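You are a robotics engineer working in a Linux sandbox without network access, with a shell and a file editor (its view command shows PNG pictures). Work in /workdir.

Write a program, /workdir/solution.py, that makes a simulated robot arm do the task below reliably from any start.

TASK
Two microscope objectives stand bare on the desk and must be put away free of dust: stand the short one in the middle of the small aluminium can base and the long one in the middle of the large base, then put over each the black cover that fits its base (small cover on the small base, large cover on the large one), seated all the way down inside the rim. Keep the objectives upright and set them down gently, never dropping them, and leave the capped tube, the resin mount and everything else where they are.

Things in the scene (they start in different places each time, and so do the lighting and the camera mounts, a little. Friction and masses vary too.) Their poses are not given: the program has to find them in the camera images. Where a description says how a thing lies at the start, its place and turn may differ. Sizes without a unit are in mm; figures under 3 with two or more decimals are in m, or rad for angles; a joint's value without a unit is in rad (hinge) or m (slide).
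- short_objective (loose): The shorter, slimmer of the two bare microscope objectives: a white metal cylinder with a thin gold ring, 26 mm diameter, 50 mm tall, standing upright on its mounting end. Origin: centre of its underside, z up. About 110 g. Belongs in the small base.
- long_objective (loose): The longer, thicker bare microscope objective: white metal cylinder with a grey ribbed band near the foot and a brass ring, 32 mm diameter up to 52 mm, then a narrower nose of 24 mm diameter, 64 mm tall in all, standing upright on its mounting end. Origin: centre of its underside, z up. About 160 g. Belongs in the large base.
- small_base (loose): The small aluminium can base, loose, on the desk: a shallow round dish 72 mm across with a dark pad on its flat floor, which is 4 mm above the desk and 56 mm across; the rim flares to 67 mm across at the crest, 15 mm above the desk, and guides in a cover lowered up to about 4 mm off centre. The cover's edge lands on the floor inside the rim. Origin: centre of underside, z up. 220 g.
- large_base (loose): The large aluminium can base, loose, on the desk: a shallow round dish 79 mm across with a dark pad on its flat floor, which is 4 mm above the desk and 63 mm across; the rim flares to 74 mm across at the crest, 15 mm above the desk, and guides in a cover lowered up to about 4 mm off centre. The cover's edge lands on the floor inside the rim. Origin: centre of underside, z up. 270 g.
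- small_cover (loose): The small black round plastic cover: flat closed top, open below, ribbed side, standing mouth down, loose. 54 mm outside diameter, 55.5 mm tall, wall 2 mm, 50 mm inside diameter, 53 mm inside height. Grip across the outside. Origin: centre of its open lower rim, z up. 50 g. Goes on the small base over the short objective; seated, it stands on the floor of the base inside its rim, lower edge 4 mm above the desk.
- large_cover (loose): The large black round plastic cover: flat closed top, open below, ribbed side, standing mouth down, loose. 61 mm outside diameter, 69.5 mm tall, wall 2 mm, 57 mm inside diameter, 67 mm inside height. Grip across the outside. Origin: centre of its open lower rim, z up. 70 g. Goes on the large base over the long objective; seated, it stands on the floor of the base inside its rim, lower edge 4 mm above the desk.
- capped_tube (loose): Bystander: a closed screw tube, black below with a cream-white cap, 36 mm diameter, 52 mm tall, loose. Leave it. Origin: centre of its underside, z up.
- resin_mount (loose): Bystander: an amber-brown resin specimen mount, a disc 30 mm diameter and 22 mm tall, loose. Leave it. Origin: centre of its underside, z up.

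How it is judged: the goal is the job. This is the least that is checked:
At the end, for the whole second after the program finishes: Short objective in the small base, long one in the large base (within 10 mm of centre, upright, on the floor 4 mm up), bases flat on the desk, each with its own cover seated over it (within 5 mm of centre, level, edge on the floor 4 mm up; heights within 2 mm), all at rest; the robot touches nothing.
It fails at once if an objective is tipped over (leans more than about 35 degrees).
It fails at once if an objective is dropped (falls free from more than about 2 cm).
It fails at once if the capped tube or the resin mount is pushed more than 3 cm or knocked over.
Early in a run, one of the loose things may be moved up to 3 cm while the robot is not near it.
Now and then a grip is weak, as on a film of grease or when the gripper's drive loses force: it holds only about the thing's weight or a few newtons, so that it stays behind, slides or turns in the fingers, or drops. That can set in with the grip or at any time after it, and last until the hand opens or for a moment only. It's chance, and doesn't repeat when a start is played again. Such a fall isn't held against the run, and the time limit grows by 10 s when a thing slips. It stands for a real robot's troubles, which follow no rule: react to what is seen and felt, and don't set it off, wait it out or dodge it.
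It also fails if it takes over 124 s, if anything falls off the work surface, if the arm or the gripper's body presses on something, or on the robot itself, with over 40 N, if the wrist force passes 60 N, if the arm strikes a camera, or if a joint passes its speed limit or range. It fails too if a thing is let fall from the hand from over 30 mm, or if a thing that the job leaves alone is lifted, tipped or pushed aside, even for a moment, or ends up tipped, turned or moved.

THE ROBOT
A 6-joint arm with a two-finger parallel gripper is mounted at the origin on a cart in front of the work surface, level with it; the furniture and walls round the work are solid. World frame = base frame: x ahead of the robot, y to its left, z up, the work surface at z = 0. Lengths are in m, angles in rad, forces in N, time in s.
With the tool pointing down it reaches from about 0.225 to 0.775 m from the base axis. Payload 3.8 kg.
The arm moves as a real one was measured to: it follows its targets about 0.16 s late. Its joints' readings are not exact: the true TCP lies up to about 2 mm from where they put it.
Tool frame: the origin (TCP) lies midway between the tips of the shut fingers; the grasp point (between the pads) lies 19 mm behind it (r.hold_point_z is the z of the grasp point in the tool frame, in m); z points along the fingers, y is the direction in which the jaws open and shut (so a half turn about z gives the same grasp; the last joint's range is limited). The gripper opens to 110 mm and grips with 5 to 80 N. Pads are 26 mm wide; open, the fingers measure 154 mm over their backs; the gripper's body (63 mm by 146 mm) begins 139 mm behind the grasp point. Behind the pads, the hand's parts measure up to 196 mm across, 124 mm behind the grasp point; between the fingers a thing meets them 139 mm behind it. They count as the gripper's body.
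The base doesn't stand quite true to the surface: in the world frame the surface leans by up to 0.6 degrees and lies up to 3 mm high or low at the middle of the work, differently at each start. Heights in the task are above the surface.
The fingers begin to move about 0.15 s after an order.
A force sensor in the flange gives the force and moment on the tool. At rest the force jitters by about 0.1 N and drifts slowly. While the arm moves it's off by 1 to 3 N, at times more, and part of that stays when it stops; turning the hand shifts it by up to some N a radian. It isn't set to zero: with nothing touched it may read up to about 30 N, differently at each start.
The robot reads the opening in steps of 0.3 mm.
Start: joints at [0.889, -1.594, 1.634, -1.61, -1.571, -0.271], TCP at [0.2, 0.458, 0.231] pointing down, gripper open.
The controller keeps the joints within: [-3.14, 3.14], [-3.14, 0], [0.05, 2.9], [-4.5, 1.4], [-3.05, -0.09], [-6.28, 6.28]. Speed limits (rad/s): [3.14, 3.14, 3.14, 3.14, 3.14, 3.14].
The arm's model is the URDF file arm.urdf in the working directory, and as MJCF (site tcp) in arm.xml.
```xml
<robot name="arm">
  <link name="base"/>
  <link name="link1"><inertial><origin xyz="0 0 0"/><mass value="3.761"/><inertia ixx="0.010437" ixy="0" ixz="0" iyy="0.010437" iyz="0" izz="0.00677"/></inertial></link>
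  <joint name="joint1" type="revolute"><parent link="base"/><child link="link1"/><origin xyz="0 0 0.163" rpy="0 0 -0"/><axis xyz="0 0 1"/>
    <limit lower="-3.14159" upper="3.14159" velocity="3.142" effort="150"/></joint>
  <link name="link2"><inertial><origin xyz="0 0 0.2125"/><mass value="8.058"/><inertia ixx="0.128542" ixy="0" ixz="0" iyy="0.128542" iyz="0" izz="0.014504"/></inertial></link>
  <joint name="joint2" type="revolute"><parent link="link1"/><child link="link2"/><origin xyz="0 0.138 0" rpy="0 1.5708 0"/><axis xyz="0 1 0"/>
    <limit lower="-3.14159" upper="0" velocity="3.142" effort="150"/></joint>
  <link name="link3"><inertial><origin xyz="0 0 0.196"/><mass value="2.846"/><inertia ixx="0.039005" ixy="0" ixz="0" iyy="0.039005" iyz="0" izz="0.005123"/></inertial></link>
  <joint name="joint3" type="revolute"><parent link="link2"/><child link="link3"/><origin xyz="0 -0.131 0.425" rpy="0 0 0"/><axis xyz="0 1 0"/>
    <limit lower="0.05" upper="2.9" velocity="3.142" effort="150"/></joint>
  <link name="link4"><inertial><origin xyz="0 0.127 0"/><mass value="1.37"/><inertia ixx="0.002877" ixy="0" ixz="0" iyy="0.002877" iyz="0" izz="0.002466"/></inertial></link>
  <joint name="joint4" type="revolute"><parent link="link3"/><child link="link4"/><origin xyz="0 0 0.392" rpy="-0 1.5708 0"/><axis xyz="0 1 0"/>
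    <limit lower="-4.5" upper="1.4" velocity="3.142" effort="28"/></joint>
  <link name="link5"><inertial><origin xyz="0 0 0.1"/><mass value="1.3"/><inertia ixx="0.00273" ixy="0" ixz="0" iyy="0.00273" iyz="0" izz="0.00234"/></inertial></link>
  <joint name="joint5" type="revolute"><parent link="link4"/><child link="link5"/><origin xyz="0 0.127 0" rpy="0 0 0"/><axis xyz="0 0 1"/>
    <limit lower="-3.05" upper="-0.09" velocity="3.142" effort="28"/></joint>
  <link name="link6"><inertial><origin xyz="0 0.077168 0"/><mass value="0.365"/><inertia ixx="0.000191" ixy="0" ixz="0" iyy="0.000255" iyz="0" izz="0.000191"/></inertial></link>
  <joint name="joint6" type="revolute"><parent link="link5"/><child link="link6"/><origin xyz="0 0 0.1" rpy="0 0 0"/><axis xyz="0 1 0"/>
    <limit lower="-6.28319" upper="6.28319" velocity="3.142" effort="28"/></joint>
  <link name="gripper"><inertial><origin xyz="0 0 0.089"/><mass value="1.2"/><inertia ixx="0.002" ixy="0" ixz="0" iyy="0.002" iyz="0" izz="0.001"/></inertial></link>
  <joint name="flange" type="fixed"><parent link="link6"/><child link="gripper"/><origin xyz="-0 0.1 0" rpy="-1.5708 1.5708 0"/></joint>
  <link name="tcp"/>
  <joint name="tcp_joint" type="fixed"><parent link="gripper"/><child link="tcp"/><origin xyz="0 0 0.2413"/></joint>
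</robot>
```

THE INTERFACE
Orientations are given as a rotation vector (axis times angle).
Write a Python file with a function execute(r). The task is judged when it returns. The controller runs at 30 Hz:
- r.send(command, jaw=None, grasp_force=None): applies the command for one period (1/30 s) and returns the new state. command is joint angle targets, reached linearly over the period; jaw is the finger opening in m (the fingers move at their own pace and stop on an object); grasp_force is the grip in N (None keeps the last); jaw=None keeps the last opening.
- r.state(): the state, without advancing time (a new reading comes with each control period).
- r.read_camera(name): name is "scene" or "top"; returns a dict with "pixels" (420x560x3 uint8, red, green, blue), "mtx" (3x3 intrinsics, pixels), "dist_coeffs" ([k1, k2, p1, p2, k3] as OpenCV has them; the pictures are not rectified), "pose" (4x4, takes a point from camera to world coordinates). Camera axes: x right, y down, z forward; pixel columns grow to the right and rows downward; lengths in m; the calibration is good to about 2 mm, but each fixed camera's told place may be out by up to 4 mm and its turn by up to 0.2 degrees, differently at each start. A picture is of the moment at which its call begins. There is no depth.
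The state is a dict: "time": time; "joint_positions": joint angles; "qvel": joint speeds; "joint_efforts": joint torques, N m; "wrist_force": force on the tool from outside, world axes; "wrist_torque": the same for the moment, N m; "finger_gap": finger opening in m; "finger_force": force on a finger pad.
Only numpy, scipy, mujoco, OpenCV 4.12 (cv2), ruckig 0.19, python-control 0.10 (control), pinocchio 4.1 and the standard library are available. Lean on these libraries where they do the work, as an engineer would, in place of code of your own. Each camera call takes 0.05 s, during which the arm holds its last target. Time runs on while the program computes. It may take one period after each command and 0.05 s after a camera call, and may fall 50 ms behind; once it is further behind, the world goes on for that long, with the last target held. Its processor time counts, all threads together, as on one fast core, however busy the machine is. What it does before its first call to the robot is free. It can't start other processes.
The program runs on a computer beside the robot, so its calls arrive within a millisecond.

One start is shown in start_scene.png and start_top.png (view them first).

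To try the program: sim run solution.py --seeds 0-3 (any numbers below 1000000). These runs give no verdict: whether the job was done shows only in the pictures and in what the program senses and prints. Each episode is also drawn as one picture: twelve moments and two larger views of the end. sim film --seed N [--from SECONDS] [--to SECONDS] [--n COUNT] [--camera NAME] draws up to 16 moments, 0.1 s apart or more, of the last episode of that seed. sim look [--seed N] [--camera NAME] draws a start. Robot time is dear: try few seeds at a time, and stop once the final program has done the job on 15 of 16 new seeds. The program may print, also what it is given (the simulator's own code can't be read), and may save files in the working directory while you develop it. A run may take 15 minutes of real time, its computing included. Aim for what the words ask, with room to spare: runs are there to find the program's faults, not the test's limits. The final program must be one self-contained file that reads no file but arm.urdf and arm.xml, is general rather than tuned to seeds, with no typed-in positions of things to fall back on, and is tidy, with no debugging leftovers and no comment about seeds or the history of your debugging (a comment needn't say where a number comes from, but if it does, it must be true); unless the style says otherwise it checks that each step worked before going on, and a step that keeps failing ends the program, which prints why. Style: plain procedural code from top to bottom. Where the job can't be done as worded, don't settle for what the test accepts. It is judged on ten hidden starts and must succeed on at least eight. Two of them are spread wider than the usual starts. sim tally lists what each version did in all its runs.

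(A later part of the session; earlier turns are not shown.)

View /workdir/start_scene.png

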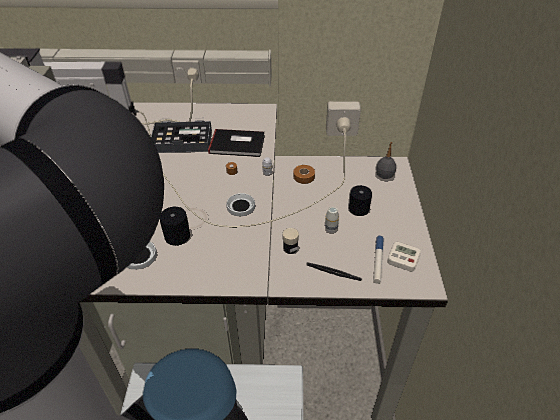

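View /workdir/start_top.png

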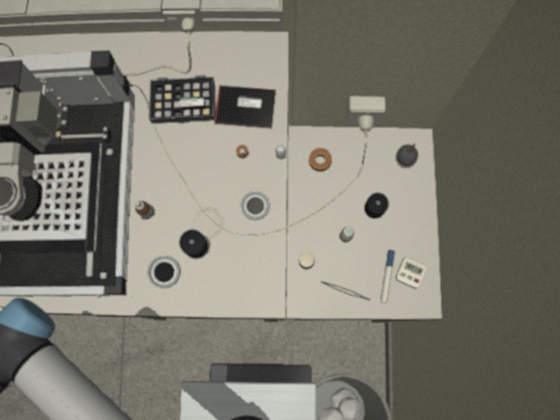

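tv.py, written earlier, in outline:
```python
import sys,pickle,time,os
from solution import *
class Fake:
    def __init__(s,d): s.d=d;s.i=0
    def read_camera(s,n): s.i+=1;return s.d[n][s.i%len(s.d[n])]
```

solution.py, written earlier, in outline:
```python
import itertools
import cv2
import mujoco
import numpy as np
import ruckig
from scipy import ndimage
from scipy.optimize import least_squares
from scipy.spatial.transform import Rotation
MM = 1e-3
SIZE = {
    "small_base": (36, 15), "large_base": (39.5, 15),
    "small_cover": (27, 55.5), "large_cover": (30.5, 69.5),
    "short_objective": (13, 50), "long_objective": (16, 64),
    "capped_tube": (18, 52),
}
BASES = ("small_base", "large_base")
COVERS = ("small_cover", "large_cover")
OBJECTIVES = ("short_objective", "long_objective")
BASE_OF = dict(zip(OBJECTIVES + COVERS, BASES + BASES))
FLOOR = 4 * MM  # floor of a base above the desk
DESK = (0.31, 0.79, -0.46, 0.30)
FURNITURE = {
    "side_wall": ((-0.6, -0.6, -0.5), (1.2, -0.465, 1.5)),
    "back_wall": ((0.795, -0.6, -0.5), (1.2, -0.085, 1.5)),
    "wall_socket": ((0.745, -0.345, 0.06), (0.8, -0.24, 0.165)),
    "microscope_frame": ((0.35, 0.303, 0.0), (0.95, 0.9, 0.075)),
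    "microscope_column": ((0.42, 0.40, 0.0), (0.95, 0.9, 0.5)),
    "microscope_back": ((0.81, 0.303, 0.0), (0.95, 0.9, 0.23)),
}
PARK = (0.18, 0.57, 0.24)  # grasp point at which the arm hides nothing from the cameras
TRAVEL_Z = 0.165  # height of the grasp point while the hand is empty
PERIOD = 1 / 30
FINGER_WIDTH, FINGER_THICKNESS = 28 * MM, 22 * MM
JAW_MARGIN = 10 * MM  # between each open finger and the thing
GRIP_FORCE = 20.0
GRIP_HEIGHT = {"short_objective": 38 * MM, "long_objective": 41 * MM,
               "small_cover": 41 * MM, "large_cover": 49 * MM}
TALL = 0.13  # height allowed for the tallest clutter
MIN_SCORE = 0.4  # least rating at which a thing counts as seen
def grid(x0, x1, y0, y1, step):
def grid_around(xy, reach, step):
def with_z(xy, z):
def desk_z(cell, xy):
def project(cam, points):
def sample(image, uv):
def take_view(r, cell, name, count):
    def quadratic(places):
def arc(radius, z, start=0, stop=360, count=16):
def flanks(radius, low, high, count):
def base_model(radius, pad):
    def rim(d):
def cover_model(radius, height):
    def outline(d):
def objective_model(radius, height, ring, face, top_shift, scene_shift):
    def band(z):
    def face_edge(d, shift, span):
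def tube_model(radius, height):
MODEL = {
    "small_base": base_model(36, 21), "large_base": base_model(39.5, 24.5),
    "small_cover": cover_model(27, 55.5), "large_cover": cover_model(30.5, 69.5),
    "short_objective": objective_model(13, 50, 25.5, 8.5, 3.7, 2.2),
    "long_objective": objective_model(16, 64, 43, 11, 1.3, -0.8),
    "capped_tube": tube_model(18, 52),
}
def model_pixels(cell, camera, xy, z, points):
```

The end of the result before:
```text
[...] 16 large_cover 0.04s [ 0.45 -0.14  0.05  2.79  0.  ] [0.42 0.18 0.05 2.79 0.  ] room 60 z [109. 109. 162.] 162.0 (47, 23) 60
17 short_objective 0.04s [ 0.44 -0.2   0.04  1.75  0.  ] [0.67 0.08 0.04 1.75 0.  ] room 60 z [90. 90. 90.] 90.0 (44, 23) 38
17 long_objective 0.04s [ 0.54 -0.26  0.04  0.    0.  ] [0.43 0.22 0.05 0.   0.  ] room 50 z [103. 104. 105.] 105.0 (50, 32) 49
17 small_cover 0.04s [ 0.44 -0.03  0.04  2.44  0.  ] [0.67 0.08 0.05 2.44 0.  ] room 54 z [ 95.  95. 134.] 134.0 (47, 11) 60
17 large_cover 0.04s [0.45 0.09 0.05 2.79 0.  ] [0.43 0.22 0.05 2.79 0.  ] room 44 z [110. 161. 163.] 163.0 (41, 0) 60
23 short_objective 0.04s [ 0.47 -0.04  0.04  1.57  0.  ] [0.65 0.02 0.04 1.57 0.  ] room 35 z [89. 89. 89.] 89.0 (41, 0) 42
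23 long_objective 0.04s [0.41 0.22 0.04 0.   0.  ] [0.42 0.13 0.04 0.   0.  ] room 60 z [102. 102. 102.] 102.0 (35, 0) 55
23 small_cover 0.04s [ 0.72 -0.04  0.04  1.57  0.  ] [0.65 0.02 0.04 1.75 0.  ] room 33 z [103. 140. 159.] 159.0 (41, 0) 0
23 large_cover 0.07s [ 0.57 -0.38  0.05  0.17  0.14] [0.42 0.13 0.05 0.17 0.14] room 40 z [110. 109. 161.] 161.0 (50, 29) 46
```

```bash
cd /workdir; cat > td.py <<'E'
from tv import *
for s in (3,4,5,7,8,12):
    cell=new_cell();d=pickle.load(open(f'data/s{s}.pkl','rb'));look(Fake(d),cell);v=cell['views']
    t=cell['things']['long_objective']
    print(s,t['xy'],t['score'],[rate(cell,v,[c],grid_around(t['xy'],.002,.001),0.).max().round(2) for c in MODEL[t['name']]],[(c['xy'],round(c['score'],2)) for c in candidates(cell,v,{},t['name'],0,None)[:5]])
    if s==8:
        ims=[]
        for n in('scene','top'):
            u,w=cell['things']['small_base']['pixel'][n].astype(int);print(cell['things']['small_base']['pixel'][n]%1)
            ims.append(np.hstack([cv2.resize(c['pixels'][w-25:w+25,u-25:u+25,::-1],None,fx=8,fy=8,interpolation=0) for c in d[n]]))
        cv2.imwrite('m.png',np.vstack(ims))
E
python3 td.py
```

View /workdir/m.png

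```text
3 [ 0.62 -0.09] 0.46908203 [np.float32(0.34), np.float32(0.67), np.float32(0.64), np.float32(0.19)] [(array([ 0.62, -0.09]), np.float32(0.47)), (array([0.77, 0.23]), np.float32(0.28)), (array([0.78, 0.11]), np.float32(0.27)), (array([ 0.76, -0.44]), np.float32(0.25)), (array([ 0.59, -0.3 ]), np.float32(0.23))]
4 [ 0.58 -0.04] 0.50491047 [np.float32(0.45), np.float32(0.77), np.float32(0.49), np.float32(0.19)] [(array([ 0.58, -0.04]), np.float32(0.5)), (array([0.8 , 0.24]), np.float32(0.35)), (array([0.76, 0.23]), np.float32(0.27)), (array([0.77, 0.11]), np.float32(0.26)), (array([ 0.76, -0.44]), np.float32(0.25))]
5 [0.49 0.13] 0.47229508 [np.float32(0.62), np.float32(0.48), np.float32(0.67), np.float32(0.16)] [(array([0.49, 0.13]), np.float32(0.47)), (array([0.49, 0.13]), np.float32(0.47)), (array([ 0.76, -0.44]), np.float32(0.26)), (array([0.77, 0.23]), np.float32(0.25)), (array([ 0.43, -0.1 ]), np.float32(0.24))]
7 [0.41 0.23] 0.50126964 [np.float32(0.43), np.float32(0.77), np.float32(0.57), np.float32(0.22)] [(array([0.42, 0.23]), np.float32(0.5)), (array([0.42, 0.23]), np.float32(0.5)), (array([0.77, 0.23]), np.float32(0.26)), (array([ 0.76, -0.44]), np.float32(0.25)), (array([ 0.44, -0.35]), np.float32(0.22))]
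8 [0.68 0.05] 0.41215402 [np.float32(0.46), np.float32(0.57), np.float32(0.53), np.float32(0.07)] [(array([0.68, 0.05]), np.float32(0.41)), (array([0.68, 0.05]), np.float32(0.41)), (array([0.77, 0.23]), np.float32(0.3)), (array([0.78, 0.11]), np.float32(0.28)), (array([ 0.76, -0.44]), np.float32(0.24))]
[0.2  0.14]
[0.23 0.54]
12 [0.67 0.13] 0.5089758 [np.float32(0.53), np.float32(0.67), np.float32(0.55), np.float32(0.29)] [(array([0.67, 0.13]), np.float32(0.51)), (array([0.67, 0.13]), np.float32(0.51)), (array([ 0.76, -0.44]), np.float32(0.3)), (array([0.77, 0.23]), np.float32(0.27)), (array([ 0.51, -0.18]), np.float32(0.24))]
```

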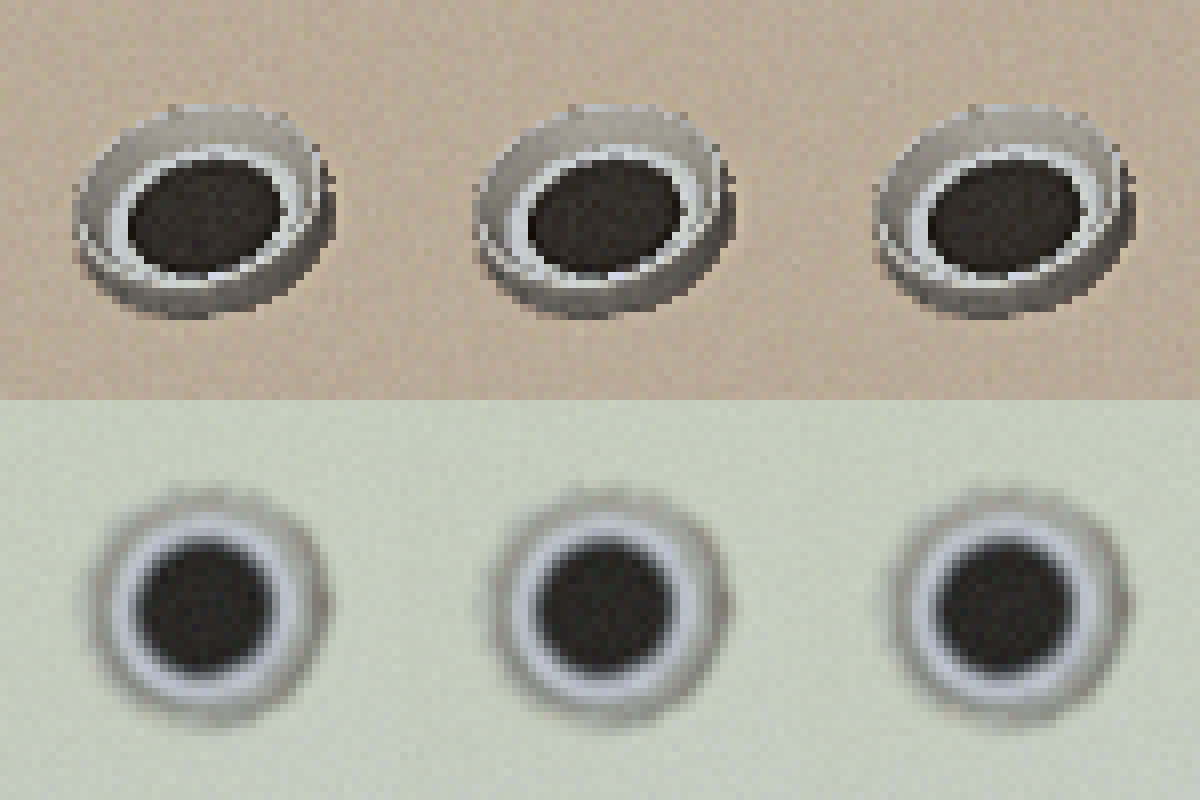

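```bash
cd /workdir; cat > td.py <<'E'
from tv import *
import solution
oc=solution.calibrate
def cal(cell):
    f=lambda:[(t['name'],{c:(uv-project(cell['cams'][c],with_z(t['xy'],desk_z(cell,t['xy'])+mark_height(t)))) for c,uv in t['pixel'].items()}) for t in cell['landmarks']]
    print(*f(),sep='\n');oc(cell);print(*f(),sep='\n');print()
solution.calibrate=cal
for s in (8,5):
    cell=new_cell();d=pickle.load(open(f'data/s{s}.pkl','rb'));look(Fake(d),cell);v=cell['views']
    t=cell['things']['small_base'];near=grid_around(t['xy'],.012,.002)
    if s==8:print(rate(cell,v,cues_of('small_base','scene'),near,0.))
E
python3 td.py
```

```text
('small_cover', {'top': array([-0.19,  0.36]), 'scene': array([-0.63, -1.88])})
('large_cover', {'top': array([0.31, 0.09]), 'scene': array([-0.1 , -1.83])})
('small_base', {'top': array([-0. , -0.2]), 'scene': array([0.08, 3.1 ])})
('large_base', {'top': array([-0.09,  0.16]), 'scene': array([-0.5 , -2.23])})
('small_cover', {'top': array([-0.7 , -0.07]), 'scene': array([-0.59,  0.07])})
('large_cover', {'top': array([ 0.12, -0.49]), 'scene': array([ 0.07, -1.06])})
('small_base', {'top': array([-0.23, -0.75]), 'scene': array([0.15, 3.51])})
('large_base', {'top': array([-0.3, -0.4]), 'scene': array([-0.37, -0.97])})

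('small_cover', {'top': array([-0.7 , -0.08]), 'scene': array([-0.6 ,  0.05])})
('large_cover', {'top': array([ 0.11, -0.49]), 'scene': array([ 0.06, -1.07])})
('small_base', {'top': array([-0.23, -0.76]), 'scene': array([0.15, 3.  ])})
('large_base', {'top': array([-0.31, -0.4 ]), 'scene': array([-0.38, -0.94])})
('small_cover', {'top': array([-0.7 , -0.08]), 'scene': array([-0.6 ,  0.06])})
('large_cover', {'top': array([ 0.11, -0.49]), 'scene': array([ 0.06, -1.07])})
('small_base', {'top': array([-0.23, -0.76]), 'scene': array([0.16, 3.  ])})
('large_base', {'top': array([-0.31, -0.4 ]), 'scene': array([-0.38, -0.94])})

[[ 0.08  0.1   0.23  0.51  0.77  0.77  0.56  0.17  0.   -0.01  0.07  0.07  0.03]
 [ 0.08  0.08  0.19  0.46  0.71  0.78  0.56  0.19  0.01 -0.04  0.02  0.07  0.06]
 [ 0.07  0.03  0.09  0.27  0.49  0.57  0.41  0.13 -0.01 -0.05 -0.    0.02  0.07]
 [ 0.09  0.02  0.01  0.09  0.21  0.27  0.18  0.1   0.03  0.    0.01 -0.01  0.04]
 [ 0.08  0.03 -0.02  0.    0.07  0.1   0.09  0.08  0.05  0.02 -0.   -0.    0.04]
 [ 0.03  0.05  0.    0.    0.03  0.07  0.09  0.08  0.06  0.02 -0.04 -0.04  0.02]
 [ 0.    0.06  0.03  0.02  0.03  0.06  0.1   0.07  0.06  0.03 -0.04 -0.05  0.03]
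 [-0.02  0.05  0.02  0.   -0.    0.04  0.06  0.04  0.03 -0.   -0.04 -0.04  0.05]
 [-0.03  0.04  0.02 -0.01 -0.03 -0.02  0.01  0.02 -0.   -0.03 -0.05  0.01  0.04]
 [-0.01  0.05  0.05 -0.   -0.04 -0.04 -0.02  0.    0.01 -0.01 -0.01  0.04  0.05]
 [-0.01  0.03  0.06  0.04 -0.01 -0.01 -0.02 -0.    0.03  0.04  0.05  0.06  0.04]
 [ 0.02  0.02  0.04  0.06  0.03 -0.   -0.01 -0.    0.03  0.03  0.04  0.04  0.03]
 [ 0.    0.01  0.03  0.04  0.02 -0.02 -0.01 -0.    0.02  0.01  0.02  0.02  0.02]]
('small_cover', {'top': array([0.29, 0.16]), 'scene': array([-0.65, -0.75])})
('large_cover', {'top': array([-0.1, -0.2]), 'scene': array([-0.77, -1.  ])})
('small_base', {'top': array([-0.22,  0.24]), 'scene': array([-0.89, -1.02])})
('large_base', {'top': array([-0.2 ,  0.16]), 'scene': array([-0.66, -1.  ])})
('small_cover', {'top': array([-0.05, -0.31]), 'scene': array([-0.22, -0.07])})
('large_cover', {'top': array([-0.3 , -0.75]), 'scene': array([-0.38, -0.38])})
('small_base', {'top': array([-0.52, -0.22]), 'scene': array([-0.48, -0.35])})
('large_base', {'top': array([-0.43, -0.31]), 'scene': array([-0.28, -0.33])})

('small_cover', {'top': array([-0.05, -0.3 ]), 'scene': array([-0.21, -0.1 ])})
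('large_cover', {'top': array([-0.29, -0.74]), 'scene': array([-0.38, -0.39])})
('small_base', {'top': array([-0.52, -0.22]), 'scene': array([-0.48, -0.34])})
('large_base', {'top': array([-0.43, -0.31]), 'scene': array([-0.28, -0.32])})
('small_cover', {'top': array([-0.05, -0.28]), 'scene': array([-0.21, -0.07])})
('large_cover', {'top': array([-0.3 , -0.72]), 'scene': array([-0.39, -0.37])})
('small_base', {'top': array([-0.52, -0.2 ]), 'scene': array([-0.48, -0.33])})
('large_base', {'top': array([-0.43, -0.29]), 'scene': array([-0.28, -0.3 ])})
```

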